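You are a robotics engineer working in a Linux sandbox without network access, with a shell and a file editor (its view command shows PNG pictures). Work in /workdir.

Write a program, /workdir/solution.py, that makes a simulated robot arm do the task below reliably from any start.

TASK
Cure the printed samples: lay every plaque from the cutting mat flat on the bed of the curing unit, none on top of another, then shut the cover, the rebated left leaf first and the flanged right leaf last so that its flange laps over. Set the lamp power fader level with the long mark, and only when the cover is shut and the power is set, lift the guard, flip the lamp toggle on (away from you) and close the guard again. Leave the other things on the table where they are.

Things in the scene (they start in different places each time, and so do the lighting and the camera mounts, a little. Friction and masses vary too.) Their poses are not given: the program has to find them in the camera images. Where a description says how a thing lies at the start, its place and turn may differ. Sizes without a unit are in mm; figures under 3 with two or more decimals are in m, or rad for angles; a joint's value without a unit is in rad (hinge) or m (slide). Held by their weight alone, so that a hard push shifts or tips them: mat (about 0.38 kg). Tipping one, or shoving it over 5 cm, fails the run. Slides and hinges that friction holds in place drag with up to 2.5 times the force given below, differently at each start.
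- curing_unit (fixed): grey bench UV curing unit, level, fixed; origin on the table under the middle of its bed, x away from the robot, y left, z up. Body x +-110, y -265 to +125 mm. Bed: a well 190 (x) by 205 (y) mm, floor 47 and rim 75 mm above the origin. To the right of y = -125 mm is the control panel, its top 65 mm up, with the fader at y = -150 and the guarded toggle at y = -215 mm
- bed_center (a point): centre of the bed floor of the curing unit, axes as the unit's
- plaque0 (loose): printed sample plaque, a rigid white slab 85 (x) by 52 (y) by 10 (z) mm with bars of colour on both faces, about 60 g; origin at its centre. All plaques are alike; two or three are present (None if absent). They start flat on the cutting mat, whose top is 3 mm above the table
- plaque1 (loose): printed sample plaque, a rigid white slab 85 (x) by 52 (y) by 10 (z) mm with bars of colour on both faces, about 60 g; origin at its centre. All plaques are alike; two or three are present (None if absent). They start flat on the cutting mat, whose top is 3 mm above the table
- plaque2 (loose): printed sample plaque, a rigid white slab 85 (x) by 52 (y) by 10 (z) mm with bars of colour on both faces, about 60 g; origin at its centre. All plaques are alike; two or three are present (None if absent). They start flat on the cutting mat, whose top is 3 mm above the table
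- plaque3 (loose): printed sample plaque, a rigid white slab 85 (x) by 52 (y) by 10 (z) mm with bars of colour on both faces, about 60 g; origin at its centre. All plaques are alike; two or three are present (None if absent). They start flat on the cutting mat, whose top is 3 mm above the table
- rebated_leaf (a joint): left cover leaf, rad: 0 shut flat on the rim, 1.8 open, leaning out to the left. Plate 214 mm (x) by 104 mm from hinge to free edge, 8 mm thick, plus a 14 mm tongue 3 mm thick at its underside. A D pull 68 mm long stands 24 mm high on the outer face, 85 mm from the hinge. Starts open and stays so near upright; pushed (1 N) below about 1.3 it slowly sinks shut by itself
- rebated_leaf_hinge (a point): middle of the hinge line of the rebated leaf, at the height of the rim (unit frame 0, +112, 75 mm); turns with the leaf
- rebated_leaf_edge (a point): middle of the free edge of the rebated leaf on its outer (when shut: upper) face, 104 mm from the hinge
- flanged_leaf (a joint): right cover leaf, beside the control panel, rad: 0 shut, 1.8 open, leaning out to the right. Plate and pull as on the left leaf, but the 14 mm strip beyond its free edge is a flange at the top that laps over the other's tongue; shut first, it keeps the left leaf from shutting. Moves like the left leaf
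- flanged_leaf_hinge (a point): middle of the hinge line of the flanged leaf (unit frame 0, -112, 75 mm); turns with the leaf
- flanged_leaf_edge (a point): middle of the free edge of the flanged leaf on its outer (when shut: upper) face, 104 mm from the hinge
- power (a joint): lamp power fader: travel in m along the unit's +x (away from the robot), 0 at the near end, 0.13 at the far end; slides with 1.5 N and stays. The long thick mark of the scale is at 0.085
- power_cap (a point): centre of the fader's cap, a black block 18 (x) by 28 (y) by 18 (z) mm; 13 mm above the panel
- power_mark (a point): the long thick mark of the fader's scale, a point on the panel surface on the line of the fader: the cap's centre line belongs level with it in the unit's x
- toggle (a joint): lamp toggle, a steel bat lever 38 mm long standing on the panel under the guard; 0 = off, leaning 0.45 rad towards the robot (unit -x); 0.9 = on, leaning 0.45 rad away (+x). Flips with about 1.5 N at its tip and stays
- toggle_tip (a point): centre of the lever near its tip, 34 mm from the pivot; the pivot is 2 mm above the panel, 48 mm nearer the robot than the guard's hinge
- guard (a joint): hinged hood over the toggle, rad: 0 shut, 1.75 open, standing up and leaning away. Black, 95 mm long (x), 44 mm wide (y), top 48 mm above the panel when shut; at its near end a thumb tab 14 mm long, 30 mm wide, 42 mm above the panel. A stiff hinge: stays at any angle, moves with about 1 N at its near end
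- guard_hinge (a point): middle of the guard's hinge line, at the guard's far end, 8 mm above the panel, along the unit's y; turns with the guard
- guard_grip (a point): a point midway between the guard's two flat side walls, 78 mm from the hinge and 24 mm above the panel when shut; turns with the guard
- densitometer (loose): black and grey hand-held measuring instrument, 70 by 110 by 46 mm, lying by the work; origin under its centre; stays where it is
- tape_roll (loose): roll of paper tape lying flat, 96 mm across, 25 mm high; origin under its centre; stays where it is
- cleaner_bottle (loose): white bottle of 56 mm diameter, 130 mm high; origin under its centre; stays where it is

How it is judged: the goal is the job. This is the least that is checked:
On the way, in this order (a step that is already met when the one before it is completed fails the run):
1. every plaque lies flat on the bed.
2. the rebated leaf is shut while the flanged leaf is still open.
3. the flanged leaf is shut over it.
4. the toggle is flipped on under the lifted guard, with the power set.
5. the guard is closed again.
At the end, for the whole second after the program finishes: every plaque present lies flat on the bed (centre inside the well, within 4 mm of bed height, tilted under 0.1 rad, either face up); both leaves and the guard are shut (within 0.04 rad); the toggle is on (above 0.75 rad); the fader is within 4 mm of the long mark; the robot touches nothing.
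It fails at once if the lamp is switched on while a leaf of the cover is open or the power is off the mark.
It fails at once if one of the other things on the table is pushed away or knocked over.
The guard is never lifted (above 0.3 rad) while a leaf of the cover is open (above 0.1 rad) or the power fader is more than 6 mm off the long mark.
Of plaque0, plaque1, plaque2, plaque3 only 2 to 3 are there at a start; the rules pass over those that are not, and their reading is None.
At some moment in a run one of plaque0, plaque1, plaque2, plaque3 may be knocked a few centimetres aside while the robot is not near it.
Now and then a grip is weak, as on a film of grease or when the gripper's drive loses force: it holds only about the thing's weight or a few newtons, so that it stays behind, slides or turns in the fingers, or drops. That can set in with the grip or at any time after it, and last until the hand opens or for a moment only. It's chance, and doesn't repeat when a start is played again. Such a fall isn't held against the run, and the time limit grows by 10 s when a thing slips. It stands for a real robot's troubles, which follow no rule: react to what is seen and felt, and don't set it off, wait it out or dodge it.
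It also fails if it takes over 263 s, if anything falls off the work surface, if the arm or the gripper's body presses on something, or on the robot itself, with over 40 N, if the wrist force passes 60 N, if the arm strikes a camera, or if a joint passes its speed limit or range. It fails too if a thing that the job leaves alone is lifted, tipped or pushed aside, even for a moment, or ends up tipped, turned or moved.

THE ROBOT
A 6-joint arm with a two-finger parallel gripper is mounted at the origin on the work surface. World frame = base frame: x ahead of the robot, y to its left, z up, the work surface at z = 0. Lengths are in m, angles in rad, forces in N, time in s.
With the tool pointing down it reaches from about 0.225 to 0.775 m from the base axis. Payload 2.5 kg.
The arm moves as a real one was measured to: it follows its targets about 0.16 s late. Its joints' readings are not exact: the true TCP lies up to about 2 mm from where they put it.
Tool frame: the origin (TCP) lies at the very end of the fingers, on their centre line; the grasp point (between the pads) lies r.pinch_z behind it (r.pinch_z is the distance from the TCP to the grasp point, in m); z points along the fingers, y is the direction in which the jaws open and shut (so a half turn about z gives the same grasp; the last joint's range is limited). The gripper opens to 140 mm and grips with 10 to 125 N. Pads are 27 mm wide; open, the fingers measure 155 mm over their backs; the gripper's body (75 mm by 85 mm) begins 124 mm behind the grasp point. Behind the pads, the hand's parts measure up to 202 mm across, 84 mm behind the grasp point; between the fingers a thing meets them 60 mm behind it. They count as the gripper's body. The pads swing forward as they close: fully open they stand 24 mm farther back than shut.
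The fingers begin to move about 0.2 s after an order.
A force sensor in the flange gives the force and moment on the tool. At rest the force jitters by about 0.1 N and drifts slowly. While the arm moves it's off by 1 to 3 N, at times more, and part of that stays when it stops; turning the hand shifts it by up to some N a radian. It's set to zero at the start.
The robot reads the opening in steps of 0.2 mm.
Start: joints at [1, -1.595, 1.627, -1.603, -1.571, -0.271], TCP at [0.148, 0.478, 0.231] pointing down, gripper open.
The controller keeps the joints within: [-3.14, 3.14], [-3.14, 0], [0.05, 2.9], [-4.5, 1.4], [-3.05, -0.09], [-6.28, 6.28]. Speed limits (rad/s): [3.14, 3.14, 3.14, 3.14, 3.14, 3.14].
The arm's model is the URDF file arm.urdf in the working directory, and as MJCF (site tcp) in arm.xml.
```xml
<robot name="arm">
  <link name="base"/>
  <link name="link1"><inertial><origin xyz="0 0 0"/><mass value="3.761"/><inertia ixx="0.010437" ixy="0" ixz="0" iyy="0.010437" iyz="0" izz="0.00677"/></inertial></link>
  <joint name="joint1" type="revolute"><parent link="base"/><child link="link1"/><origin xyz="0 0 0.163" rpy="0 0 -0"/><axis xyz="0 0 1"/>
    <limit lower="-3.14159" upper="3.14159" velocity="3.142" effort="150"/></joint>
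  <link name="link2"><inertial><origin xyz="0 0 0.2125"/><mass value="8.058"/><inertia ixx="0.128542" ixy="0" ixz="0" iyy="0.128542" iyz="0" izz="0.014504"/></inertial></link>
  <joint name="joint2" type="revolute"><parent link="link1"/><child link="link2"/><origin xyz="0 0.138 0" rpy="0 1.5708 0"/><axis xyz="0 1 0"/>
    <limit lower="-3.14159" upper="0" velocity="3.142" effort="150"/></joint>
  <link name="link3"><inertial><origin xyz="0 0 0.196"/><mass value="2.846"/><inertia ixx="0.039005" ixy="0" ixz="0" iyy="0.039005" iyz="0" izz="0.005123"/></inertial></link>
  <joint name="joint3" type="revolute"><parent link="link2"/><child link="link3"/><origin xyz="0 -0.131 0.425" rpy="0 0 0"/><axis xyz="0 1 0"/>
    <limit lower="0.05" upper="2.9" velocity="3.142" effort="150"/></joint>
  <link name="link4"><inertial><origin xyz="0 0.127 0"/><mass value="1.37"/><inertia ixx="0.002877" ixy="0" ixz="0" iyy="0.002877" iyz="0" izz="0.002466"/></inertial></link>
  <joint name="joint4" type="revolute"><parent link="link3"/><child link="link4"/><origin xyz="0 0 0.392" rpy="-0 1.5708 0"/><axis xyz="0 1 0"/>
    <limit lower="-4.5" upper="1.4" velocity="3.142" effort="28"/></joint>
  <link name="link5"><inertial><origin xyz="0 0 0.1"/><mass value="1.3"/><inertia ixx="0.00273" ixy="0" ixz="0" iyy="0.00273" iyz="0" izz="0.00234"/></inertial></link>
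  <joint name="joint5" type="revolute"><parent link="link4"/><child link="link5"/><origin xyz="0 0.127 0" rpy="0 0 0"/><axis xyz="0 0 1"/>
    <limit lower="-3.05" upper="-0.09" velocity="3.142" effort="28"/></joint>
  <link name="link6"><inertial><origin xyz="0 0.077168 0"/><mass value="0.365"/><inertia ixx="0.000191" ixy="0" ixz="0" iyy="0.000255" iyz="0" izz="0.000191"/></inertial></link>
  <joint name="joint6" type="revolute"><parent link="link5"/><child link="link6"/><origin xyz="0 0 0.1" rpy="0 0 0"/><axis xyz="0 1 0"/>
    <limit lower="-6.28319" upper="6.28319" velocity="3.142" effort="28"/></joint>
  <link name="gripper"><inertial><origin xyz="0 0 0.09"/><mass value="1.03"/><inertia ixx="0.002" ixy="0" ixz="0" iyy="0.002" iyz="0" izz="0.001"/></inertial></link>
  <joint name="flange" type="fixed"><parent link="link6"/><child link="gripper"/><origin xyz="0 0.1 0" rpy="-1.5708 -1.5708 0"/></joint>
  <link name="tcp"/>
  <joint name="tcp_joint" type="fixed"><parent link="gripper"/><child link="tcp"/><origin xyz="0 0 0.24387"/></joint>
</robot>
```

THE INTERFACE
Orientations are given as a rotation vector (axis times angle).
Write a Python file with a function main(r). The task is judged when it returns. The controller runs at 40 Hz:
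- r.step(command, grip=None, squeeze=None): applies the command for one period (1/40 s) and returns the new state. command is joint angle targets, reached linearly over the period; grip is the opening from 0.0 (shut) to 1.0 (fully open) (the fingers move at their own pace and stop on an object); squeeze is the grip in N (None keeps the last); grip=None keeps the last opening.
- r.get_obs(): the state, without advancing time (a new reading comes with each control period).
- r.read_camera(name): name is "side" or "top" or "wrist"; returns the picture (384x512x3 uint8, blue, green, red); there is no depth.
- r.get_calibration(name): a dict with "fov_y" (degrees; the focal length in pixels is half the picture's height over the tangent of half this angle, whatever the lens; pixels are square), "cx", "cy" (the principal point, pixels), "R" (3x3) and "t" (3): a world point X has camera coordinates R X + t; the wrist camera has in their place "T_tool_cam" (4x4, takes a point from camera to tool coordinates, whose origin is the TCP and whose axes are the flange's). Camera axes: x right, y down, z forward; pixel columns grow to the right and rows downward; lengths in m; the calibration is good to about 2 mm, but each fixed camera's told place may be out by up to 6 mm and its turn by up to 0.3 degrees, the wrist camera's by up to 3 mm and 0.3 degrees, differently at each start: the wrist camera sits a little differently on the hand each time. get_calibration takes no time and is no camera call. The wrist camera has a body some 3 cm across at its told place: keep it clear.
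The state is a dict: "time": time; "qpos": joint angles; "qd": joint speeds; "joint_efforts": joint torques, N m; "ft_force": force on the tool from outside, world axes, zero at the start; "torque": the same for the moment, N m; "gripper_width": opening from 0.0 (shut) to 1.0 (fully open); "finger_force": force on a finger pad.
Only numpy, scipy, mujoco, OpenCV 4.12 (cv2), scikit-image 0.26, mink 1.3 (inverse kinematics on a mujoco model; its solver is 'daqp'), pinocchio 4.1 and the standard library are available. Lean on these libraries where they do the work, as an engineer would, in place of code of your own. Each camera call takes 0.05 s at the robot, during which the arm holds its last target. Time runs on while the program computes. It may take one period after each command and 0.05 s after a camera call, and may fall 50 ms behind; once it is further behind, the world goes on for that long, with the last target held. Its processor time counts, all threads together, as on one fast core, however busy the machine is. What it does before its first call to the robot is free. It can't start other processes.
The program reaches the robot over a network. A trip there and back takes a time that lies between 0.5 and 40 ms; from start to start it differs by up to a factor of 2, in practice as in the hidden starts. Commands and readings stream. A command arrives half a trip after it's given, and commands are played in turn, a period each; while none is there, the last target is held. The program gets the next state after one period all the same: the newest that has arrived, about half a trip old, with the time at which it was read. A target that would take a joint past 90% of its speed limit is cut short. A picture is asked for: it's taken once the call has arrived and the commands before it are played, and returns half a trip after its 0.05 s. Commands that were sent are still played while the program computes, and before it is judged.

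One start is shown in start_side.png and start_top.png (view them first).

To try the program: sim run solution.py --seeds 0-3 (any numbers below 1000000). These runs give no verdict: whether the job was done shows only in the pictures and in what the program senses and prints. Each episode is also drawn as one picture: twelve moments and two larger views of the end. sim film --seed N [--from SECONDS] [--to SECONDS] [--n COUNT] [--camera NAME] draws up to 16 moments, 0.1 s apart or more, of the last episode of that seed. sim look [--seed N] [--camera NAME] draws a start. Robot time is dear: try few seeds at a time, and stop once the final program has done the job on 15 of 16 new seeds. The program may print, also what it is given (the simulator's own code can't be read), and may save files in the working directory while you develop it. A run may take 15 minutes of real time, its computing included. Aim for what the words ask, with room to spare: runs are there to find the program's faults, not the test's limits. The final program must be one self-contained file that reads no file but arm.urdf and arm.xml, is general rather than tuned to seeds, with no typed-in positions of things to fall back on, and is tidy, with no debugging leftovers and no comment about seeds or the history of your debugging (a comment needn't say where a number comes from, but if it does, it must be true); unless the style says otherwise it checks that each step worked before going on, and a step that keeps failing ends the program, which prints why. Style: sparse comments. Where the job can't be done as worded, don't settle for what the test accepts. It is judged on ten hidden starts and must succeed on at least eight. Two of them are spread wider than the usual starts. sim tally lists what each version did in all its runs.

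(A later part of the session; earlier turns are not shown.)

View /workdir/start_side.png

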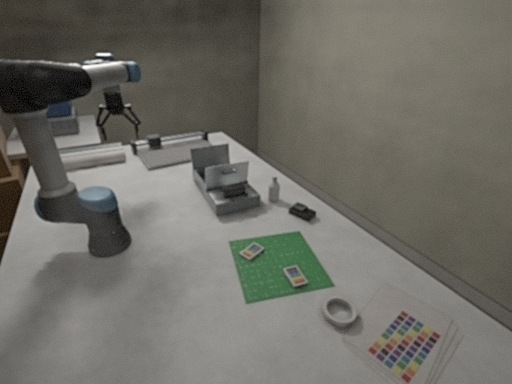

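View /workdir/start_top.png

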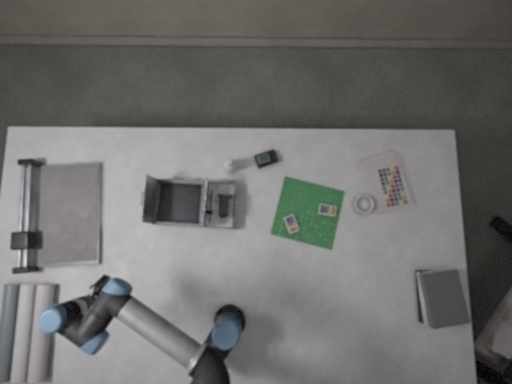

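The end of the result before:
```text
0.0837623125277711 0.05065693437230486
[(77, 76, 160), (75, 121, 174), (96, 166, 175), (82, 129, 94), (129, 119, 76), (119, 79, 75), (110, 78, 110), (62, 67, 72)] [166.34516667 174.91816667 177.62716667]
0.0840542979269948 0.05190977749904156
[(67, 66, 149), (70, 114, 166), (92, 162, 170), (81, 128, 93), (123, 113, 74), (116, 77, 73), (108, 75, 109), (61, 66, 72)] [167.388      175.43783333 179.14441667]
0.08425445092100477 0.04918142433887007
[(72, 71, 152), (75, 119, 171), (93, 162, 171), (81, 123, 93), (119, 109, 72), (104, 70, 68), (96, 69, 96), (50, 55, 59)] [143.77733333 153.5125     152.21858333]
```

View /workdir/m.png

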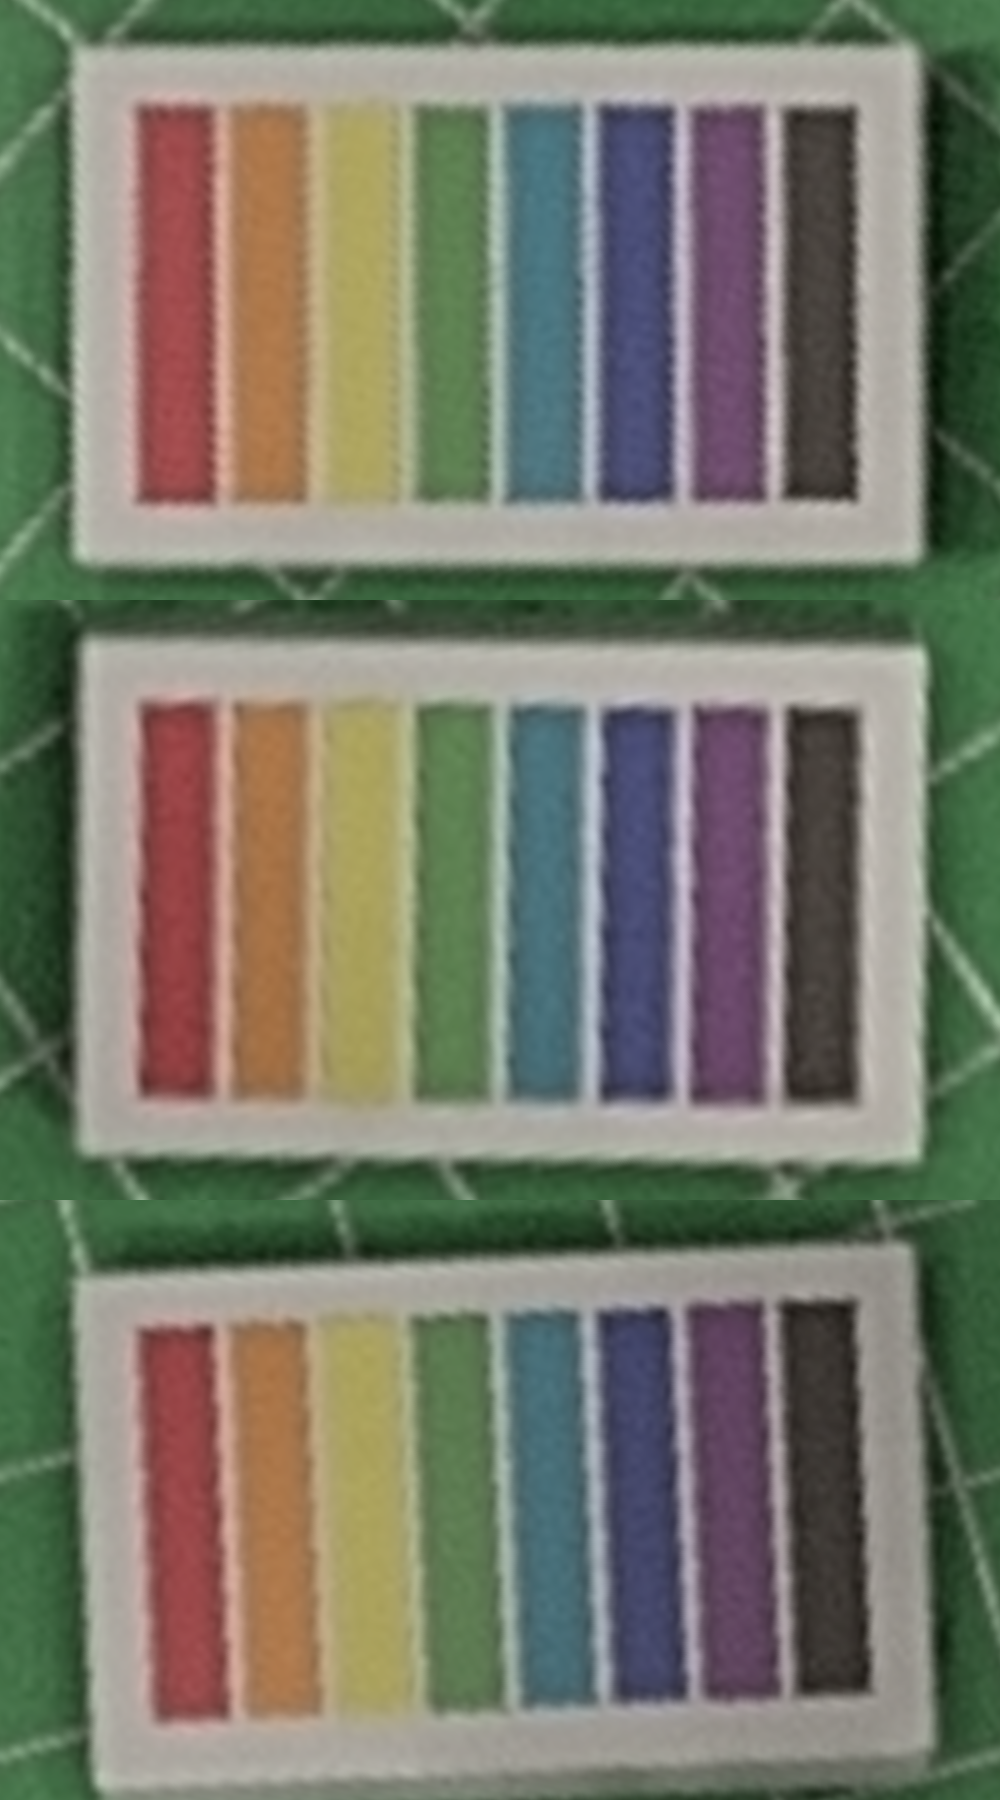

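```bash
cd /workdir; cat > solution.py <<'E'
"""Load the plaques into the curing unit, shut its cover, set the power and switch the lamp on.

The hand always points straight down, so a hand pose is (x, y, z, yaw); at yaw 0 the jaws
open along y. Sizes are in m. Places on the curing unit are given in the unit's own frame.
"""
from dataclasses import dataclass

import cv2
import mink
import mujoco
import numpy as np
from scipy.ndimage import gaussian_filter, map_coordinates, uniform_filter1d
from scipy.optimize import least_squares
from scipy.spatial.transform import Rotation

PERIOD = 1 / 40
STROKE = 0.140
PAD_HALF_WIDTH = 0.0135
FINGER_THICKNESS = 0.0075
MIN_RADIUS = 0.235
TRAVEL_Z = 0.235

PLAQUE_HALF = np.array([0.0425, 0.026])
PLAQUE_THICKNESS = 0.010
MAT_Z = 0.003
BAR_PITCH, BAR_HALF = 0.0092, (0.0038, 0.020)
BAR_COLOURS = [(70, 70, 155), (73, 118, 170), (94, 164, 172), (81, 128, 93),
               (125, 115, 75), (116, 77, 73), (108, 76, 108), (60, 65, 70)]
PLAQUE_WHITE = (166, 174, 178)

BED_HALF = np.array([0.095, 0.1025])
BED_Z, RIM_Z, PANEL_Z = 0.047, 0.075, 0.065
PORCH_X = -0.195
LEAF_HINGE_Y, LEAF_THICKNESS = 0.112, 0.008
FADER_Y, FADER_ZERO_X, FADER_TRAVEL, CAP_TOP_Z = -0.150, -0.070, 0.130, 0.087
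TICK_Y, MARK_Y = -0.171, -0.176
PILOT_LAMP = (0.088, -0.170)
GUARD_HINGE = np.array([0.045, -0.215, 0.073])
GUARD_TOP, GUARD_LENGTH, GUARD_HALF_WIDTH = 0.040, 0.095, 0.022
GUARD_OPEN = 1.62
TOGGLE_PIVOT = GUARD_HINGE + [-0.048, 0, -0.006]
TOGGLE_LEAN = 0.45

# Solid parts of the open unit: x range, y range, top.
UNIT_PARTS = [
    (-0.110, -0.095, -0.125, 0.125, RIM_Z), (0.095, 0.110, -0.125, 0.125, RIM_Z),
    (-0.110, 0.110, 0.1025, 0.125, RIM_Z), (-0.110, 0.110, -0.125, -0.1025, RIM_Z),
    (-0.107, 0.107, 0.110, 0.135, 0.130), (-0.107, 0.107, -0.135, -0.110, 0.130),
    (-0.107, 0.107, 0.122, 0.150, 0.195), (-0.107, 0.107, -0.150, -0.122, 0.195),
    (-0.036, 0.036, 0.135, 0.165, 0.162), (-0.036, 0.036, -0.165, -0.135, 0.162),
    (-0.110, 0.110, -0.265, -0.125, PANEL_Z), (-0.064, 0.052, -0.237, -0.193, 0.113),
    (-0.080, 0.070, -0.164, -0.136, CAP_TOP_Z),
]


class Failure(Exception):
    pass


# ---------------------------------------------------------------- geometry

def turn(yaw):
    c, s = np.cos(yaw), np.sin(yaw)
    return np.array([[c, -s, 0], [s, c, 0], [0, 0, 1]])


def nearest_half_turn(yaw, reference):
    return yaw + np.pi * np.round((reference - yaw) / np.pi)


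def plane(xs, ys, z):
    x, y = np.meshgrid(xs, ys, indexing="ij")
    return np.stack([x, y, np.full_like(x, z)], -1)


def rectangle(points, centre, half):
    return (np.abs(points[..., :2] - centre) <= half).all(-1)


@dataclass
class Frame:
    origin: np.ndarray
    yaw: float

    def world(self, points):
        return np.asarray(points) @ turn(self.yaw).T + self.origin

    def local(self, points):
        return (np.asarray(points) - self.origin) @ turn(self.yaw)

    def pose(self, point, yaw=0.0):
        return np.append(self.world(point), self.yaw + yaw)


@dataclass
class Block:
    """An upright box; the origin of its frame is the middle of its top."""
    frame: Frame
    half: np.ndarray

    def gap(self, points):
        p = self.frame.local(points)
        out = np.abs(p[..., :2]) - self.half
        sideways = np.linalg.norm(np.maximum(out, 0), axis=-1) + np.minimum(out.max(-1), 0)
        return np.maximum(sideways, p[..., 2])


@dataclass
class Plaque:
    """Pose of a plaque's upper face."""
    face: np.ndarray
    axes: np.ndarray

    @property
    def centre(self):
        return self.face - self.axes[:, 2] * PLAQUE_THICKNESS / 2

    @property
    def yaw(self):
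        return np.arctan2(self.axes[1, 0], self.axes[0, 0])

    @property
    def tilt(self):
        return np.arccos(np.clip(self.axes[2, 2], -1, 1))

    def points(self):
        xs, ys = (np.linspace(-h, h, n) for h, n in zip(PLAQUE_HALF, (9, 5)))
        return plane(xs, ys, 0.0).reshape(-1, 3) @ self.axes.T + self.face

    def block(self):
        top = np.append(self.face[:2], self.points()[:, 2].max())
        return Block(Frame(top, self.yaw), PLAQUE_HALF)


def clearance(points, blocks):
    return min(block.gap(points).min() for block in blocks)


def pad_setback(opening):
    """How far behind the TCP the fingertips stand; they swing on 100 mm links."""
    return 0.1 - np.sqrt(0.1 ** 2 - (opening / 2 - 0.005) ** 2)


def hand_points(tip, yaw, opening):
    """Points on the outside of both fingers, their tips level with `tip`."""
    profile = [(0, PAD_HALF_WIDTH, 0), (FINGER_THICKNESS, PAD_HALF_WIDTH, 0),
               (FINGER_THICKNESS, PAD_HALF_WIDTH, 0.03), (0.02, 0.016, 0.05),
               (0.033, 0.02, 0.08), (0.038, 0.02, 0.14)]
    points = [(k * half, side * (opening / 2 + out), up)
              for out, half, up in profile for side in (-1, 1) for k in (-1, 0, 1)]
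    return Frame(np.asarray(tip), yaw).world(points)


# ---------------------------------------------------------------- vision

class View:
    """A picture and the pinhole camera that took it; `pose` takes camera points to the world."""

    def __init__(self, image, calibration, pose):
        self.image = image.astype(np.float32)
        self.shade = np.log(self.image.mean(2) + 10)
        self.focal = image.shape[0] / 2 / np.tan(np.radians(calibration["fov_y"]) / 2)
        self.middle = np.array([calibration["cx"], calibration["cy"]])
        self.pose = pose

    def project(self, points, pose=None):
        pose = self.pose if pose is None else pose
        p = (points - pose[:3, 3]) @ pose[:3, :3]
        return self.focal * p[..., :2] / p[..., 2:] + self.middle

    def locate(self, pixels, z):
        flat = (np.asarray(pixels) - self.middle) / self.focal
        rays = np.concatenate([flat, np.ones_like(flat[..., :1])], -1) @ self.pose[:3, :3].T
        return self.pose[:3, 3] + rays * (z - self.pose[2, 3]) / rays[..., 2:]

    def sample(self, layer, points):
        pixels = self.project(points).astype(np.float32)
        return cv2.remap(layer, pixels, None, cv2.INTER_LINEAR, borderMode=cv2.BORDER_REPLICATE)

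    def chroma(self):
        blue, green, red = np.moveaxis(cv2.GaussianBlur(self.image, (0, 0), 1.0), 2, 0)
        total = blue + green + red + 20
        return blue / total, green / total, red / total


def best_match(patch, template):
    """Score and sub-pixel (row, column) of the best fit of a template."""
    scores = cv2.matchTemplate(patch.astype(np.float32), template.astype(np.float32), cv2.TM_CCOEFF_NORMED)
    i, j = np.unravel_index(scores.argmax(), scores.shape)
    return scores[i, j], np.array([peak(scores[:, j], i), peak(scores[i], j)])


def peak(values, i):
    if not 0 < i < len(values) - 1:
        return float(i)
    a, b, c = values[i - 1:i + 2]
    return i + 0.5 * (a - c) / min(a - 2 * b + c, -1e-9)


def search_frame(view, layer, around, yaws, reach, grid, template):
    """The frame near `around` in which the picture, sampled on `grid`, looks most like `template`."""
    step = grid[1, 0, 0] - grid[0, 0, 0]
    margin = np.round(np.array(reach) / step).astype(int)
    xs, ys = (grid[0, 0, k] + step * np.arange(-margin[k], grid.shape[k] + margin[k]) for k in (0, 1))
    wide = plane(xs, ys, grid[0, 0, 2])
    found = []
    for yaw in around.yaw + yaws:
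        trial = Frame(around.origin, yaw)
        score, place = best_match(view.sample(layer, trial.world(wide)), template)
        found.append((score, Frame(trial.world(np.append((place - margin) * step, 0)), yaw)))
    return max(found, key=lambda f: f[0])


def find_unit(top):
    """Rough frame of the unit from the overhead picture, by its dark bed and guard."""
    grid = plane(np.arange(-0.135, 0.136, 0.005), np.arange(-0.29, 0.14, 0.005), PANEL_Z)
    template = np.ones(grid.shape[:2])
    template[rectangle(grid, (0, -0.07), (0.11, 0.195))] = 0.7
    template[rectangle(grid, (0, 0.025), (0.095, 0.125))] = 0
    template[rectangle(grid, (-0.005, GUARD_HINGE[1]), (0.055, 0.025))] = 0
    ahead = Frame(np.array([0.5, 0.0, 0.0]), 0.0)
    score, unit = search_frame(top, top.shade, ahead, np.arange(-0.7, 0.71, 0.04), (0.35, 0.55),
                               grid, gaussian_filter(template, 1))
    if score < 0.5:
        raise Failure("the curing unit is not to be seen from above")
    return unit


def find_mat(top):
    blue, green, red = top.chroma()
    mask = (green - np.maximum(blue, red) > 0.05).astype(np.uint8)
    outlines, _ = cv2.findContours(mask, cv2.RETR_EXTERNAL, cv2.CHAIN_APPROX_NONE)
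    outline = max(outlines, key=cv2.contourArea, default=None)
    if outline is None or cv2.contourArea(outline) < 800:
        raise Failure("the cutting mat is not to be seen from above")
    centre, size, angle = cv2.minAreaRect(top.locate(outline[:, 0], MAT_Z)[:, :2].astype(np.float32))
    return Block(Frame(np.append(centre, MAT_Z), np.radians(angle)), np.array(size) / 2)


def panel_ink(view):
    """Thin dark lines and the orange pilot lamp, freed of the panel's glare."""
    blue, green, red = view.chroma()
    lines = cv2.morphologyEx(view.shade, cv2.MORPH_BLACKHAT, np.ones((11, 11), np.uint8))
    return np.minimum(lines, 1.0) + np.clip(12 * (red - green - 0.02), 0, 1)


def panel_drawing(points):
    ink = rectangle(points, (FADER_ZERO_X + FADER_TRAVEL / 2, FADER_Y), (0.075, 0.0025)).astype(float)
    for x in FADER_ZERO_X + np.arange(14) * 0.01:
        ink[rectangle(points, (x, TICK_Y), (0.0007, 0.0035))] = 0.7
    ink[np.linalg.norm(points[..., :2] - PILOT_LAMP, axis=-1) < 0.006] = 1
    return gaussian_filter(ink, 0.0007 / (points[1, 0, 0] - points[0, 0, 0]))


def panel_landmarks(view, unit):
    """Points on the panel and the pixels at which they are seen, given a rough frame of the unit."""
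    ink = panel_ink(view)
    grid = plane(np.arange(-0.09, 0.1, 0.001), np.arange(-0.18, -0.142, 0.001), PANEL_Z)
    pivot = np.array([0, FADER_Y, 0])
    score, near = search_frame(view, ink, Frame(unit.world(pivot), unit.yaw), np.arange(-0.14, 0.141, 0.01),
                               (0.035, 0.035), grid - pivot, panel_drawing(grid))
    if score < 0.45:
        return None
    unit = Frame(near.world(-pivot), near.yaw)
    marks = [(PILOT_LAMP, (0.009, 0.009))]
    marks += [((FADER_ZERO_X + x, FADER_Y), (0.007, 0.007)) for x in (-0.01, FADER_TRAVEL + 0.01)]
    marks += [((FADER_ZERO_X + x, TICK_Y), (0.0085, 0.007)) for x in np.arange(0.005, FADER_TRAVEL, 0.02)]
    points, pixels = [], []
    for centre, half in marks:
        xs, ys = (np.arange(-h, h + 1e-6, 0.00025) + c for c, h in zip(centre, half))
        grid = plane(xs, ys, PANEL_Z)
        score, moved = search_frame(view, ink, unit, np.zeros(1), (0.003, 0.003), grid, panel_drawing(grid))
        if score > 0.7:
            points.append((*centre, PANEL_Z))
            pixels.append(view.project(moved.world(points[-1])))
    return (np.array(points), np.array(pixels)) if len(points) >= 4 else None


def rigid(six):
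    pose = np.eye(4)
    pose[:3, :3], pose[:3, 3] = Rotation.from_rotvec(six[3:]).as_matrix(), six[:3]
    return pose


def adjust(sightings, unit, mount):
    """Frame of the unit and seat of the wrist camera that best explain all sightings of the panel."""
    spread = np.array([0.002] * 3 + [0.004] * 3)

    def unpack(x):
        return Frame(np.array([x[0], x[1], 0]), x[2]), mount @ rigid(x[3:] * spread)

    def residuals(x):
        frame, seat = unpack(x)
        errors = [view.project(frame.world(points), hand @ seat) - pixels for view, hand, points, pixels in sightings]
        return np.concatenate([np.concatenate(errors).ravel() / 0.7, x[3:]])

    fit = least_squares(residuals, np.r_[unit.origin[:2], unit.yaw, np.zeros(6)], loss="soft_l1", x_scale="jac")
    return unpack(fit.x)


def plaque_drawing(step, blur):
    fine = plane(np.arange(-0.04, 0.04001, 0.0002), np.arange(-0.024, 0.02401, 0.0002), 0.0)
    colours = np.empty(fine.shape)
    colours[:] = PLAQUE_WHITE
    for k, colour in enumerate(BAR_COLOURS):
        colours[rectangle(fine, ((k - 3.5) * BAR_PITCH, 0), np.array(BAR_HALF) - 5e-5)] = colour
    colours = gaussian_filter(colours, (blur / 0.0002, blur / 0.0002, 0))
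    every = round(step / 0.0002)
    return fine[::every, ::every].reshape(-1, 3), standardise(colours[::every, ::every].reshape(-1, 3))


def standardise(colours):
    colours = colours - colours.mean(-2, keepdims=True)
    return colours / (colours.std(-2, keepdims=True) + 1e-6)


COARSE_FACE, FINE_FACE = plaque_drawing(0.002, 0.002), plaque_drawing(0.001, 0.0007)


def fit_plaque(view, image, plaque, drawing):
    """Pose at which the printed face best matches the picture, and the correlation there."""
    points, colours = drawing
    layers = cv2.split(image)

    def moved(x):
        return Plaque(plaque.face + x[:3], Rotation.from_rotvec(x[3:]).as_matrix() @ plaque.axes)

    def residuals(x):
        trial = moved(x)
        where = view.project(points @ trial.axes.T + trial.face)[:, ::-1].T
        seen = np.stack([map_coordinates(layer, where, np.float64, 1, "nearest") for layer in layers], -1)
        return np.append((standardise(seen) - colours).ravel(), 6 * x[3:5])

    fit = least_squares(residuals, np.zeros(6), x_scale=[0.001] * 3 + [0.03] * 3, max_nfev=20, ftol=1e-4)
    return moved(fit.x), 1 - np.mean(fit.fun[:-2] ** 2) / 2


def find_plaques(view, heights):
    """Every plaque whose face is in full view; `heights` are likely levels of their faces."""
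    blue, green, red = view.chroma()
    warm = ((red - blue > 0.13) & (red > 0.93 * green)).astype(np.uint8)
    warm = cv2.morphologyEx(warm, cv2.MORPH_CLOSE, np.ones((5, 5), np.uint8))
    _, _, stats, centroids = cv2.connectedComponentsWithStats(warm)
    soft = cv2.GaussianBlur(view.image, (0, 0), 1.8)
    points, colours = COARSE_FACE
    plaques = []
    for pixel in centroids[1:][stats[1:, cv2.CC_STAT_AREA] > 150]:
        guesses = [Plaque(view.locate(pixel, z) + turn(yaw)[:, 0] * 2.6 * BAR_PITCH, turn(yaw))
                   for z in heights for yaw in np.arange(0, 2 * np.pi, np.pi / 18)]
        seen = view.sample(soft, np.array([points @ g.axes.T + g.face for g in guesses]))
        scores = (standardise(seen) * colours).mean((1, 2))
        if scores.max() < 0.4:
            continue
        plaque, _ = fit_plaque(view, soft, guesses[scores.argmax()], COARSE_FACE)
        plaque, score = fit_plaque(view, view.image, plaque, FINE_FACE)
        if score > 0.75 and all(np.linalg.norm(plaque.face - p.face) > 0.008 for p in plaques):
            plaques.append(plaque)
    return plaques


def read_fader(view, unit):
    """Unit x of the cap's white line and of the long mark."""
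    step = 0.00025
    xs = np.arange(FADER_ZERO_X - 0.012, FADER_ZERO_X + FADER_TRAVEL + 0.012, step)

    def profile(ys, z):
        return view.sample(view.shade, unit.world(plane(xs, ys, z))).mean(1)

    def ridge(values, width):
        return gaussian_filter(values, 0.0005 / step) - gaussian_filter(values, width / step)

    cap = profile(FADER_Y + np.array([-10, -8, -6, 6, 8, 10]) * 0.001, CAP_TOP_Z)
    flank = round(0.005 / step)
    body = uniform_filter1d(cap, flank)
    line = ridge(cap, 0.002)
    darkness = np.median(cap) - np.maximum(np.roll(body, flank), np.roll(body, -flank))
    i = np.where(darkness > 0.6 * darkness.max(), line, -1).argmax()
    mark = -ridge(profile(MARK_Y - np.arange(0.002, 0.0071, 0.001), PANEL_Z), 0.003)
    mark[np.abs(xs - GUARD_HINGE[0]) < 0.012] = 0
    j = mark.argmax()
    if line[i] < 0.08 or darkness[i] < 0.2 or mark[j] < 0.15:
        return None
    return xs[0] + step * peak(line, i), xs[0] + step * peak(mark, j)


def hinged(hinge, inward, angle, along, above):
    """A point of a lid, `along` it from the hinge and `above` it; shut, the lid points `inward`."""
    c, s = np.cos(angle), np.sin(angle)
    return hinge + np.array(inward) * (along * c - above * s) + np.array([0, 0, along * s + above * c])


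def guard_point(angle, along, above):
    return hinged(GUARD_HINGE, (-1, 0, 0), angle, along, above)


def read_guard(view, unit):
    return None


# ---------------------------------------------------------------- the arm

class Arm:
    def __init__(self, robot):
        self.configuration = mink.Configuration(mujoco.MjModel.from_xml_path("arm.xml"))
        self.task = mink.FrameTask("tcp", "site", position_cost=1.0, orientation_cost=0.3)
        self.robot = robot
        self.state = robot.get_obs()
        self.joints = np.array(self.state["qpos"])
        hand = self.hand()
        self.target = np.append(hand[:3, 3], np.arctan2(hand[1, 0], hand[0, 0]))

    def hand(self):
        self.configuration.update(np.array(self.state["qpos"]))
        return self.configuration.get_transform_frame_to_world("tcp", "site").as_matrix()

    def position(self):
        return self.hand()[:3, 3]

    def opening(self):
        return self.state["gripper_width"] * STROKE

    def solve(self, pose, joints):
        rotation = mink.SO3.from_matrix(turn(pose[3]) @ np.diag([1.0, -1, -1]))
        self.task.set_target(mink.SE3.from_rotation_and_translation(rotation, pose[:3]))
        self.configuration.update(joints)
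        for _ in range(20):
            velocity = mink.solve_ik(self.configuration, [self.task], 1.0, "daqp", 1e-8)
            self.configuration.integrate_inplace(velocity, 1.0)
            if np.abs(self.task.compute_error(self.configuration)).max() < 1e-4:
                return self.configuration.q.copy()
        raise Failure(f"the hand cannot reach {np.round(pose, 3)}")

    def hold(self, seconds, **fingers):
        forces = []
        for _ in range(max(1, round(seconds / PERIOD))):
            self.state = self.robot.step(self.joints, **fingers)
            forces.append(self.state["ft_force"])
        return np.mean(forces, 0)

    def settle(self):
        for _ in range(30):
            self.hold(PERIOD)
            if np.abs(self.state["qpos"] - self.joints).max() < 8e-4 and np.abs(self.state["qd"]).max() < 0.012:
                return

    def open_to(self, opening, squeeze=20, wait=True):
        self.hold(PERIOD, grip=opening / STROKE, squeeze=squeeze)
        if wait:
            self.hold(0.35)
            for _ in range(20):
                before = self.opening()
                self.hold(0.125)
                if abs(self.opening() - before) < 0.0005:
                    break

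    def follow(self, poses, speed=0.25, limit=25.0, unless=None):
        """Move through the poses. Returns False if a force over `limit`, or `unless`, stopped it."""
        poses = np.vstack([self.target, poses])
        steps = np.diff(poses, axis=0)
        durations = np.maximum(np.linalg.norm(steps[:, :3], axis=1) / speed, np.abs(steps[:, 3]) / 1.1)
        times = np.append(0, np.cumsum(durations + 1e-6))
        ramp = 5 + 2 * round(speed * 20)
        clock = np.arange(-(ramp // 2), times[-1] / PERIOD + ramp // 2 + 1) * PERIOD
        path = np.stack([np.interp(clock, times, column) for column in poses.T], 1)
        rest = self.hold(0.075)
        for pose in uniform_filter1d(path, ramp, axis=0, mode="nearest"):
            self.joints, self.target = self.solve(pose, self.joints), pose
            if np.linalg.norm(self.hold(PERIOD) - rest) > limit:
                return self.yield_to_contact()
            if unless and unless():
                self.settle()
                return False
        for _ in range(7):
            if np.linalg.norm(self.hold(PERIOD) - rest) > limit:
                return self.yield_to_contact()
        return True

    def yield_to_contact(self):
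        self.target = np.append(self.position(), self.target[3])
        self.joints = self.solve(self.target, self.joints)
        self.hold(0.25)
        return False

    def move(self, poses, speed=0.25):
        if not self.follow(poses, speed):
            raise Failure(f"the hand ran into something at {np.round(self.target[:3], 3)}")

    def at_height(self, z):
        return np.array([*self.target[:2], z, self.target[3]])

    def travel(self, pose, height=TRAVEL_Z):
        """Go to a pose by way of a safe height."""
        over = np.array([*pose[:2], max(height, pose[2]), pose[3]])
        self.move([self.at_height(max(height, self.target[2])), over, pose])


# ---------------------------------------------------------------- the job

class Job:
    def __init__(self, robot):
        self.robot = robot
        self.arm = Arm(robot)
        self.lens = robot.get_calibration("wrist")
        self.mount = np.array(self.lens["T_tool_cam"])
        self.sightings = []
        calibration = robot.get_calibration("top")
        to_camera = np.eye(4)
        to_camera[:3, :3], to_camera[:3, 3] = calibration["R"], calibration["t"]
        top = View(robot.read_camera("top"), calibration, np.linalg.inv(to_camera))
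        self.unit, self.mat = find_unit(top), find_mat(top)

    def run(self):
        self.locate_unit()
        self.load_plaques()
        self.shut_leaf(+1, "rebated")
        self.shut_leaf(-1, "flanged")
        self.set_power()
        self.lift_guard()
        self.flip_toggle()
        self.shut_guard()
        self.arm.move([self.arm.at_height(TRAVEL_Z)])

    def look(self, point, z, yaw, height=TRAVEL_Z):
        """A wrist picture with the camera nearly over `point` and the TCP at height z."""
        xy = point[:2] - 0.04 * turn(yaw)[:2, 0]
        xy *= max(1, MIN_RADIUS / np.linalg.norm(xy))
        self.arm.travel(np.array([*xy, z, yaw]), height)
        self.arm.settle()
        return View(self.robot.read_camera("wrist"), self.lens, self.arm.hand() @ self.mount)

    def sight_panel(self, point, z, yaw, height=TRAVEL_Z):
        view = self.look(self.unit.world(point), z, self.unit.yaw + yaw, height)
        landmarks = panel_landmarks(view, self.unit)
        if landmarks:
            self.sightings.append((view, self.arm.hand(), *landmarks))
            self.unit, self.mount = adjust(self.sightings, self.unit, np.array(self.lens["T_tool_cam"]))
            view.pose = self.arm.hand() @ self.mount
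        return view

    def locate_unit(self):
        """Views with the hand turned different ways tell the unit's place from the camera's seat."""
        self.arm.move([self.arm.at_height(TRAVEL_Z + 0.02)])
        for attempt in range(3):
            for yaw in (1.4, 0, -1.4):
                self.sight_panel((0.03 * attempt, -0.225 - 0.03 * np.sin(yaw), 0), TRAVEL_Z + 0.02 * attempt, yaw)
            if len(self.sightings) >= 3:
                return
        raise Failure("the markings on the control panel were not recognised")

    # ---- plaques

    def unit_blocks(self):
        return [Block(Frame(self.unit.world([(x0 + x1) / 2, (y0 + y1) / 2, top]), self.unit.yaw),
                      np.array([x1 - x0, y1 - y0]) / 2) for x0, x1, y0, y1, top in UNIT_PARTS]

    def over_bed(self, point):
        return rectangle(self.unit.local(point), (0, 0), BED_HALF + 0.02)

    def over_unit(self, point, margin):
        return rectangle(self.unit.local(point), (0, -0.057), np.array([0.11, 0.208]) + margin)

    def floor_under(self, point):
        if self.over_bed(point):
            return BED_Z
        if self.over_unit(point, 0):
            return PANEL_Z
        return MAT_Z if self.mat.gap(np.append(point[:2], -1)) < 0.02 else 0.0

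    def survey(self, point, z=TRAVEL_Z, yaw=None, height=TRAVEL_Z):
        view = self.look(point, z, self.unit.yaw if yaw is None else yaw, height)
        return find_plaques(view, np.array([MAT_Z, BED_Z, RIM_Z]) + PLAQUE_THICKNESS)

    def survey_bed(self):
        yaw = self.unit.yaw + np.pi / 2 * np.clip(np.round((self.arm.target[3] - self.unit.yaw) / (np.pi / 2)), -1, 1)
        return [p for p in self.survey(self.unit.origin, yaw=yaw) if self.over_bed(p.centre)]

    def lies_well(self, plaque, others):
        """Flat on the bed's floor, and resting neither on the rim nor on another plaque."""
        inside = rectangle(self.unit.local(plaque.points()), (0, 0), BED_HALF + 0.004).all()
        on_another = any(other.face[2] < plaque.face[2] and clearance(plaque.points() - [0, 0, 1], [other.block()]) < -0.003
                         for other in others if other is not plaque)
        return inside and not on_another and plaque.tilt < 0.15 and plaque.face[2] < BED_Z + PLAQUE_THICKNESS + 0.006

    def search(self, hints):
        """The plaques outside the bed at the first of these places that shows any."""
        for point in hints:
            found = [p for p in self.survey(point, TRAVEL_Z + 0.06) if not self.over_bed(p.centre)]
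            if found:
                return found
        return []

    def load_plaques(self):
        self.arm.open_to(STROKE, wait=False)
        porch = self.unit.world([PORCH_X, -0.05, 0])
        mat = self.mat.frame.origin
        farther = [(porch + mat) / 2, porch, self.unit.world([0, -0.22, 0])]
        farther += [mat + 0.13 * turn(a)[:, 0] for a in np.arange(4) * np.pi / 2]
        total, bed, hints = 2, [], []
        for _ in range(12):
            astray = [p for p in bed if not self.lies_well(p, bed)]
            if astray:
                plaque = max(astray, key=lambda p: p.face[2])
                others = [p for p in bed if p is not plaque]
                lost_at = self.transfer(plaque, others, others)
            else:
                outside = self.search(hints + [mat] + (farther if len(bed) < total else []))
                total = max(total, len(bed) + len(outside))
                if not outside and len(bed) >= total:
                    return
                if not outside:
                    raise Failure(f"only {len(bed)} of {total} plaques could be found")
                plaque = max(outside, key=lambda p: self.plan_grasp(p, [o for o in outside if o is not p])[0])
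                lost_at = self.transfer(plaque, [p for p in outside if p is not plaque], bed)
            hints = [] if lost_at is None else [lost_at]
            self.arm.move([self.arm.at_height(TRAVEL_Z)])
            self.arm.open_to(STROKE, wait=False)
            bed = self.survey_bed()
        raise Failure("the plaques could not be laid on the bed")

    def plan_grasp(self, plaque, others):
        """The roomiest grasp: its merit, fingertip point, yaw, opening and the width it closes on."""
        blocks = self.unit_blocks() + [p.block() for p in others]
        floor = self.floor_under(plaque.centre)
        flat = plaque.tilt < 0.15 and plaque.face[2] < floor + PLAQUE_THICKNESS + 0.006
        options = []
        for jaw, shifts in ((1, (0, -0.012, 0.012, -0.024, 0.024)), (0, (0, -0.01, 0.01))):
            axis, width = plaque.axes[:, jaw], 2 * PLAQUE_HALF[jaw]
            yaw = np.arctan2(axis[1], axis[0]) - np.pi / 2
            for shift in shifts:
                tip = plaque.centre + shift * plaque.axes[:, 1 - jaw]
                tip[2] = floor + 0.0025 if flat else max(floor + 0.0025, tip[2] - 0.006)
                for spare in (0.02, 0.01):
                    points = hand_points(tip, yaw, width + spare)
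                    off_mat = floor <= MAT_Z and self.mat.gap(points[points[:, 2] < 0.03] - [0, 0, 1]).max() > 0
                    merit = (min(clearance(points, blocks), 0.006) - 0.1 * abs(shift) + 0.2 * spare
                             - 0.001 * (jaw == 0) - 0.002 * off_mat - (0 if flat else 0.02 * abs(axis[2])))
                    options.append((merit, tip, yaw, width + spare, width))
        return max(options, key=lambda option: option[0])

    def plan_place(self, bed, yaw, width, offset):
        """A free place on the bed for a plaque held `offset` from the fingertips (hand's frame)."""
        walls, others = self.unit_blocks(), [p.block() for p in bed]
        lengthwise = np.pi / 2 * (width > 2 * PLAQUE_HALF.mean())
        options = []
        for quarter in (1, 0):
            hand_yaw = nearest_half_turn(self.unit.yaw + quarter * np.pi / 2, np.clip(yaw, -1.2, 1.2))
            for x in (0.043, -0.043, 0.055, -0.055, 0.02, -0.02, 0):
                for y in (0.048, -0.048, 0.062, -0.062, 0):
                    face = self.unit.world([x, y, BED_Z + PLAQUE_THICKNESS])
                    tip = face - turn(hand_yaw) @ offset
                    slab = Plaque(face, turn(hand_yaw + lengthwise)).points() - [0, 0, PLAQUE_THICKNESS]
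                    points = np.vstack([slab, hand_points(tip, hand_yaw, width + 0.012)])
                    options.append((min(clearance(points, walls + others), 0.009), tip, hand_yaw))
                    if options[-1][0] >= 0.009:
                        return options[-1][1:]
        room, tip, hand_yaw = max(options, key=lambda option: option[0])
        if room < 0:
            raise Failure("no room is left on the bed")
        return tip, hand_yaw

    def transfer(self, plaque, others, bed):
        """Carry one plaque to the bed. Returns where it got away, if it did."""
        arm = self.arm
        _, _, yaw, opening, _ = self.plan_grasp(plaque, others)
        yaw = nearest_half_turn(yaw, self.unit.yaw)
        height = TRAVEL_Z if self.over_unit(plaque.centre, 0.09) else 0.12
        seen = self.survey(plaque.centre, height, yaw)
        seen.sort(key=lambda p: np.linalg.norm(p.centre - plaque.centre))
        if not seen or np.linalg.norm(seen[0].centre - plaque.centre) > 0.07:
            return plaque.centre
        plaque = seen[0]
        others = seen[1:] + [p for p in others if all(np.linalg.norm(p.centre - s.centre) > 0.02 for s in seen)]
        _, tip, yaw, opening, width = self.plan_grasp(plaque, others)
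        yaw = nearest_half_turn(yaw, arm.target[3])
        sink = np.array([0, 0, pad_setback(width)])
        offset = turn(yaw).T @ (plaque.centre - tip)
        offset[2] = plaque.face[2] - tip[2]
        hang = tip[2] - plaque.points()[:, 2].min() + PLAQUE_THICKNESS
        place, place_yaw = self.plan_place(bed, yaw, width, offset)
        place[2] = BED_Z + max(hang, 0.0025) + 0.001

        arm.open_to(opening, wait=False)
        arm.travel(np.append(tip - sink + [0, 0, 0.06], yaw), height)
        arm.move([np.append(tip - sink + [0, 0, 0.02], yaw)], 0.12)
        if not arm.follow([np.append(tip - sink, yaw)], 0.025, limit=7) and arm.target[2] > plaque.face[2] - 0.005:
            return plaque.centre
        arm.open_to(0, squeeze=40)

        def lost():
            return arm.opening() < width - 0.008

        if lost() or arm.opening() > width + 0.005:
            arm.open_to(opening)
            return plaque.centre
        route = self.route(place - sink, place_yaw)
        if not (arm.follow([arm.at_height(arm.target[2] + 0.015)], 0.06, unless=lost)
                and arm.follow(route, 0.2, unless=lost)):
            if not lost():
                raise Failure("the plaque ran into something on its way")
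            return arm.position()
        arm.follow([np.append(place - sink, place_yaw)], 0.02, limit=6, unless=lost)
        arm.open_to(width + 0.012)
        arm.move([arm.at_height(RIM_Z + 0.02)], 0.1)
        return None

    def route(self, place, yaw):
        """Low over the table and in from the front, so that a dropped plaque is easy to get back."""
        arm, unit = self.arm, self.unit
        low, high = 0.06, 0.12
        start, goal = unit.local(arm.target[:3]), unit.local(place)
        if self.over_bed(arm.target[:3]):
            way = [arm.at_height(high)]
        elif self.over_unit(arm.target[:3], 0.07):
            way = [arm.at_height(TRAVEL_Z + 0.02), np.append(place[:2], [TRAVEL_Z + 0.02, yaw])]
        else:
            corners = [(PORCH_X, min(start[1], -0.31), low)] if start[1] < -0.2 and start[0] > PORCH_X else []
            corners += [(PORCH_X, goal[1], low), (PORCH_X, goal[1], high)]
            way = [arm.at_height(low)]
            for corner in unit.world(corners):
                corner[:2] *= max(1, MIN_RADIUS / np.linalg.norm(corner[:2]))
                way.append(np.append(corner, yaw))
        return way + [np.append(place[:2], [high, yaw]), np.append(place + [0, 0, 0.025], yaw)]

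    # ---- cover and controls

    def press_shut(self, hinge, inward, along, above, half, start, height):
        """Swing a lid shut with the closed fingers and feel for it; `half` is their half width."""
        arm, unit = self.arm, self.unit
        arm.open_to(0, wait=False)
        behind = -half * np.array(inward)
        arc = [hinged(hinge, inward, a, along, above) + behind for a in np.linspace(start, 0.12, 16)]
        entry = hinged(hinge, inward, 1.8, along + 0.035, above + 0.014) + behind
        entry[2] = arc[0][2]
        arm.travel(unit.pose(entry + [0, 0, 0.045]), height)
        arm.move([unit.pose(entry)], 0.1)
        shut = hinged(hinge, inward, 0, along, above) + behind
        felt = arm.follow([unit.pose(p) for p in arc], 0.06, limit=15) and not arm.follow(
            [unit.pose(shut - [0, 0, 0.005])], 0.008, limit=6)
        error = arm.target[2] - shut[2]
        arm.move([arm.at_height(arm.target[2] + 0.04)], 0.12)
        return felt and abs(error) < 0.0035

    def shut_leaf(self, side, name):
        hinge = np.array([-0.07, side * LEAF_HINGE_Y, RIM_Z])
        for _ in range(3):
            if self.press_shut(hinge, (0, -side, 0), 0.085, LEAF_THICKNESS, FINGER_THICKNESS, 1.55, TRAVEL_Z):
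                return
        raise Failure(f"the {name} leaf does not shut")

    def set_power(self):
        arm, unit_yaw = self.arm, np.pi / 2
        bias, aim, hover = 0.0, None, 0.15
        for attempt in range(7):
            arm.open_to(0.045, wait=False)
            view = self.sight_panel((0.005 * (attempt % 2), -0.19, 0), hover, unit_yaw, hover)
            reading = read_fader(view, self.unit)
            if reading is None:
                continue
            cap, mark = reading
            if abs(cap - mark) < 0.0015:
                return
            if aim is not None and abs(cap - aim) < 0.004:
                bias = cap - aim
            aim = mark - bias
            grasp, goal = (self.unit.pose((x, FADER_Y, PANEL_Z + 0.008), unit_yaw) for x in (cap - bias, aim))
            arm.travel(grasp + [0, 0, 0.025, 0], hover)
            if arm.follow([grasp], 0.04, limit=8):
                arm.open_to(0, squeeze=20)
                arm.follow([goal], 0.04, limit=20)
                arm.settle()
                arm.open_to(0.04)
        raise Failure("the fader could not be set to the long mark")

    def guard_angle(self):
        view = self.look(self.unit.world(GUARD_HINGE + [-0.06, 0, 0]), TRAVEL_Z - 0.02, self.unit.yaw, TRAVEL_Z - 0.02)
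        return read_guard(view, self.unit)

    def lift_guard(self):
        """Pinch the guard lightly by its side walls, so that it pivots between the pads."""
        arm, angle = self.arm, 0.0
        for _ in range(5):
            arc = [self.unit.pose(guard_point(a, 0.078, 0.02) - [0, 0, 0.014]) for a in np.linspace(angle, GUARD_OPEN, 24)]
            arm.open_to(0.064, wait=False)
            arm.travel(arc[0] + [0, 0, 0.045, 0], 0.15 if angle == 0 else TRAVEL_Z)
            if arm.follow([arc[0]], 0.05, limit=8):
                arm.open_to(0, squeeze=12)
                arm.follow(arc, 0.05, limit=30, unless=lambda: arm.opening() < 0.035)
                arm.open_to(0.064)
            angle = self.guard_angle()
            if angle is None or angle > GUARD_OPEN - 0.2:
                return
        raise Failure("the guard does not stay up")

    def flip_toggle(self):
        """Push the lever over until it is felt against its far stop."""
        arm, unit, up = self.arm, self.unit, 0.024
        start = TOGGLE_PIVOT + [-0.028 - PAD_HALF_WIDTH, 0, up]
        stop = TOGGLE_PIVOT + [up * np.tan(TOGGLE_LEAN) - 0.003 - PAD_HALF_WIDTH, 0, up]
        arm.open_to(0, wait=False)
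        for aside in (0, 0.005, -0.005):
            first, last = start + [0, aside, 0], stop + [0, aside, 0]
            arm.travel(unit.pose(first + [0, 0, 0.035]), TRAVEL_Z - 0.02)
            felt = (arm.follow([unit.pose(first)], 0.05, limit=8)
                    and not arm.follow([unit.pose(last + [0.005, 0, 0])], 0.012, limit=11))
            error = unit.local(arm.target[:3])[0] - stop[0]
            arm.move([unit.pose(first), unit.pose(first + [0, 0, 0.035])], 0.08)
            if felt and abs(error) < 0.004:
                return
        raise Failure("the toggle was not felt to reach its stop")

    def shut_guard(self):
        for _ in range(3):
            if self.press_shut(GUARD_HINGE, (-1, 0, 0), 0.078, GUARD_TOP, PAD_HALF_WIDTH, GUARD_OPEN, TRAVEL_Z - 0.02):
                return
        raise Failure("the guard does not shut")


def main(r):
    try:
        Job(r).run()
    except Failure as reason:
        print(f"Stopped: {reason}.")
E
cat > dev/t1.py <<'E'
import sys,pickle,time; sys.path.insert(0,'.')
from solution import *
np.set_printoptions(precision=4,suppress=True)
def load(n):
    d=pickle.load(open(f'd/{n}.pk','rb')); c=d['cal']; H=np.eye(4)
    if 'R' in c: H[:3,:3]=c['R']; H[:3,3]=c['t']; return View(d['im'],c,np.linalg.inv(H)),None,c
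    H[:3,:3]=d['R']; H[:3,3]=d['p']; return View(d['im'],c,H@c['T_tool_cam']),H,c
top,_,cal=load('top'); t=time.time(); u=find_unit(top); print(u,time.time()-t,find_mat(top))
for i in range(1,13):
    v=View(cv2.imread(f'pics/look_{i}.png'),cal,top.pose); print(find_unit(v),find_mat(v))
S=[]
for n in ['w0','w1','w2','w3','w6','w7','g0']:
    v,H,c=load(n); t=time.time(); L=panel_landmarks(v,u); print(n,None if L is None else len(L[0]),time.time()-t)
    if L:
        S.append((v,H,*L)); f,m=adjust(S,u,c['T_tool_cam']); print(f,m[:3,3]-c['T_tool_cam'][:3,3]); v.pose=H@m
        print((f.local(v.locate(L[1],PANEL_Z))-L[0])[:,:2].T*1000); print(read_fader(v,f))
for n in ['w1','w3','w4','w5','w6','g0']:
    v,H,c=load(n); t=time.time()
    for p in find_plaques(v,[.013,.057,.085]): print(n,p.face,round(p.yaw,3),round(p.tilt,3))
    print(time.time()-t)
E
python3 dev/t1.py
```

```text
Frame(origin=array([0.5646, 0.2201, 0.    ]), yaw=np.float64(-0.09999999999999942)) 0.11156678199768066 Block(frame=Frame(origin=array([ 0.4213, -0.289 ,  0.003 ]), yaw=np.float64(1.1672070467666205)), half=array([0.1519, 0.1474]))
Frame(origin=array([0.5647, 0.2202, 0.    ]), yaw=np.float64(-0.09999999999999942)) Block(frame=Frame(origin=array([ 0.4212, -0.2891,  0.003 ]), yaw=np.float64(1.163549061851342)), half=array([0.152 , 0.1471]))
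Frame(origin=array([0.5419, 0.2386, 0.    ]), yaw=np.float64(0.1400000000000008)) Block(frame=Frame(origin=array([ 0.5798, -0.2254,  0.003 ]), yaw=np.float64(0.35489447805012697)), half=array([0.1439, 0.1495]))
Frame(origin=array([ 0.5463, -0.1709,  0.    ]), yaw=np.float64(0.2600000000000009)) Block(frame=Frame(origin=array([ 0.4908, -0.1389,  0.003 ]), yaw=np.float64(0.15548135319603543)), half=array([0.1434, 0.148 ]))
Frame(origin=array([0.5061, 0.2767, 0.    ]), yaw=np.float64(-0.01999999999999935)) Block(frame=Frame(origin=array([ 0.5053, -0.3758,  0.003 ]), yaw=np.float64(1.5165958054476585)), half=array([0.1519, 0.1478]))
Frame(origin=array([0.5744, 0.2039, 0.    ]), yaw=np.float64(-0.09999999999999942)) Block(frame=Frame(origin=array([ 0.4801, -0.2259,  0.003 ]), yaw=np.float64(1.2052365876587885)), half=array([0.1486, 0.1422]))
Frame(origin=array([0.5784, 0.2402, 0.    ]), yaw=np.float64(-0.05999999999999939)) Block(frame=Frame(origin=array([ 0.5606, -0.2263,  0.003 ]), yaw=np.float64(0.18822515182515503)), half=array([0.1459, 0.1514]))
Frame(origin=array([0.5527, 0.2172, 0.    ]), yaw=np.float64(-0.05999999999999939)) Block(frame=Frame(origin=array([ 0.4708, -0.2681,  0.003 ]), yaw=np.float64(1.4003879723337238)), half=array([0.1477, 0.1432]))
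Frame(origin=array([0.5691, 0.2191, 0.    ]), yaw=np.float64(-0.09999999999999942)) Block(frame=Frame(origin=array([ 0.5329, -0.2358,  0.003 ]), yaw=np.float64(1.4002139347564873)), half=array([0.1511, 0.1465]))
Frame(origin=array([0.5547, 0.2525, 0.    ]), yaw=np.float64(0.06000000000000072)) Block(frame=Frame(origin=array([ 0.513 , -0.2544,  0.003 ]), yaw=np.float64(1.5634791585418495)), half=array([0.1512, 0.1467]))
Frame(origin=array([0.4906, 0.2785, 0.    ]), yaw=np.float64(0.10000000000000075)) Block(frame=Frame(origin=array([ 0.4681, -0.3346,  0.003 ]), yaw=np.float64(0.12634865120225194)), half=array([0.1463, 0.1501]))
Frame(origin=array([0.6081, 0.2093, 0.    ]), yaw=np.float64(-0.09999999999999942)) Block(frame=Frame(origin=array([ 0.4398, -0.3257,  0.003 ]), yaw=np.float64(0.04559218185750407)), half=array([0.1415, 0.1467]))
Frame(origin=array([0.4688, 0.3201, 0.    ]), yaw=np.float64(-0.09999999999999942)) Block(frame=Frame(origin=array([ 0.487 , -0.2275,  0.003 ]), yaw=np.float64(1.226473832613571)), half=array([0.15  , 0.1445]))
w0 7 0.0941314697265625
Frame(origin=array([0.5528, 0.2126, 0.    ]), yaw=np.float64(-0.12479112967714973)) [ 0.     -0.     -0.0001]
[[ 0.2135  0.4526 -0.0864 -0.2428 -0.1334 -0.0626 -0.0874]
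 [-0.0905 -0.0016  0.0884 -0.0485 -0.1111  0.2726 -0.0977]]
(np.float64(-0.03416659555584192), np.float64(0.014972689623013138))
w1 9 0.09531307220458984
Frame(origin=array([0.5527, 0.2127, 0.    ]), yaw=np.float64(-0.12291699384661293)) [ 0.      0.     -0.0001]
[[ 0.4032  0.4972 -0.1125  0.0383  0.039  -0.0462  0.0067  0.0314  0.0969]
 [ 0.1339 -0.0095  0.1143  0.1846 -0.1347  0.0599  0.0242 -0.1319 -0.0387]]
(np.float64(-0.03427935449406505), np.float64(0.015191631920635704))
w2 None 0.10618877410888672
w3 9 0.09262394905090332
Frame(origin=array([0.553, 0.212, 0.   ]), yaw=np.float64(-0.12036740305210619)) [ 0.      0.     -0.0001]
[[ 0.4541  0.3251  0.0052 -0.1275 -0.1524 -0.0859 -0.0467  0.0242  0.067 ]
 [ 0.5225  0.0269 -0.006  -0.0388 -0.1416 -0.0777 -0.0899 -0.1692 -0.1732]]
(np.float64(-0.03433815677464008), np.float64(0.01509880076348781))
w6 9 0.10509872436523438
Frame(origin=array([0.5538, 0.2118, 0.    ]), yaw=np.float64(-0.12073777762846773)) [ 0.0005 -0.      0.0001]
[[ 0.9233  0.1953 -0.5889 -0.345  -0.3645 -0.3824 -0.4056 -0.4374 -0.4673]
 [ 0.711  -0.0322  0.0299  0.0213 -0.0453 -0.1831 -0.0279 -0.1343 -0.058 ]]
(np.float64(-0.034795368425548076), np.float64(0.01473858548514545))
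w7 None 0.10147309303283691
g0 9 0.1113579273223877
Frame(origin=array([0.5536, 0.2118, 0.    ]), yaw=np.float64(-0.1201152292714808)) [ 0.0008 -0.      0.0002]
[[ 0.9808  0.6617 -0.1823  0.0178 -0.0298 -0.0075 -0.0311  0.0038  0.0153]
 [ 0.1801 -0.0562 -0.088   0.1721 -0.1887 -0.0336 -0.1041 -0.101  -0.0991]]
(np.float64(-0.03427062080428005), np.float64(0.015187406666576864))
w1 [ 0.4276 -0.2461  0.0112] -1.132 0.007
w1 [ 0.3376 -0.3019  0.0029] 1.777 0.046
0.5928163528442383
0.04120492935180664
w4 [ 0.4586 -0.41    0.0121] -0.175 0.004
w4 [ 0.429  -0.2466  0.0113] -1.132 0.031
w4 [ 0.3421 -0.2977  0.0131] 1.754 0.009
0.5026419162750244
w5 [ 0.4588 -0.4103  0.0122] -0.175 0.002
w5 [ 0.4292 -0.247   0.0118] -1.133 0.026
w5 [ 0.3424 -0.2981  0.0132] 1.754 0.007
0.3905336856842041
w6 [ 0.4285 -0.2465  0.0094] -1.127 0.007
0.12019109725952148
g0 [ 0.4278 -0.2465  0.0111] -1.132 0.005
g0 [ 0.3405 -0.2977  0.0109] 1.757 0.004
0.26313018798828125
```

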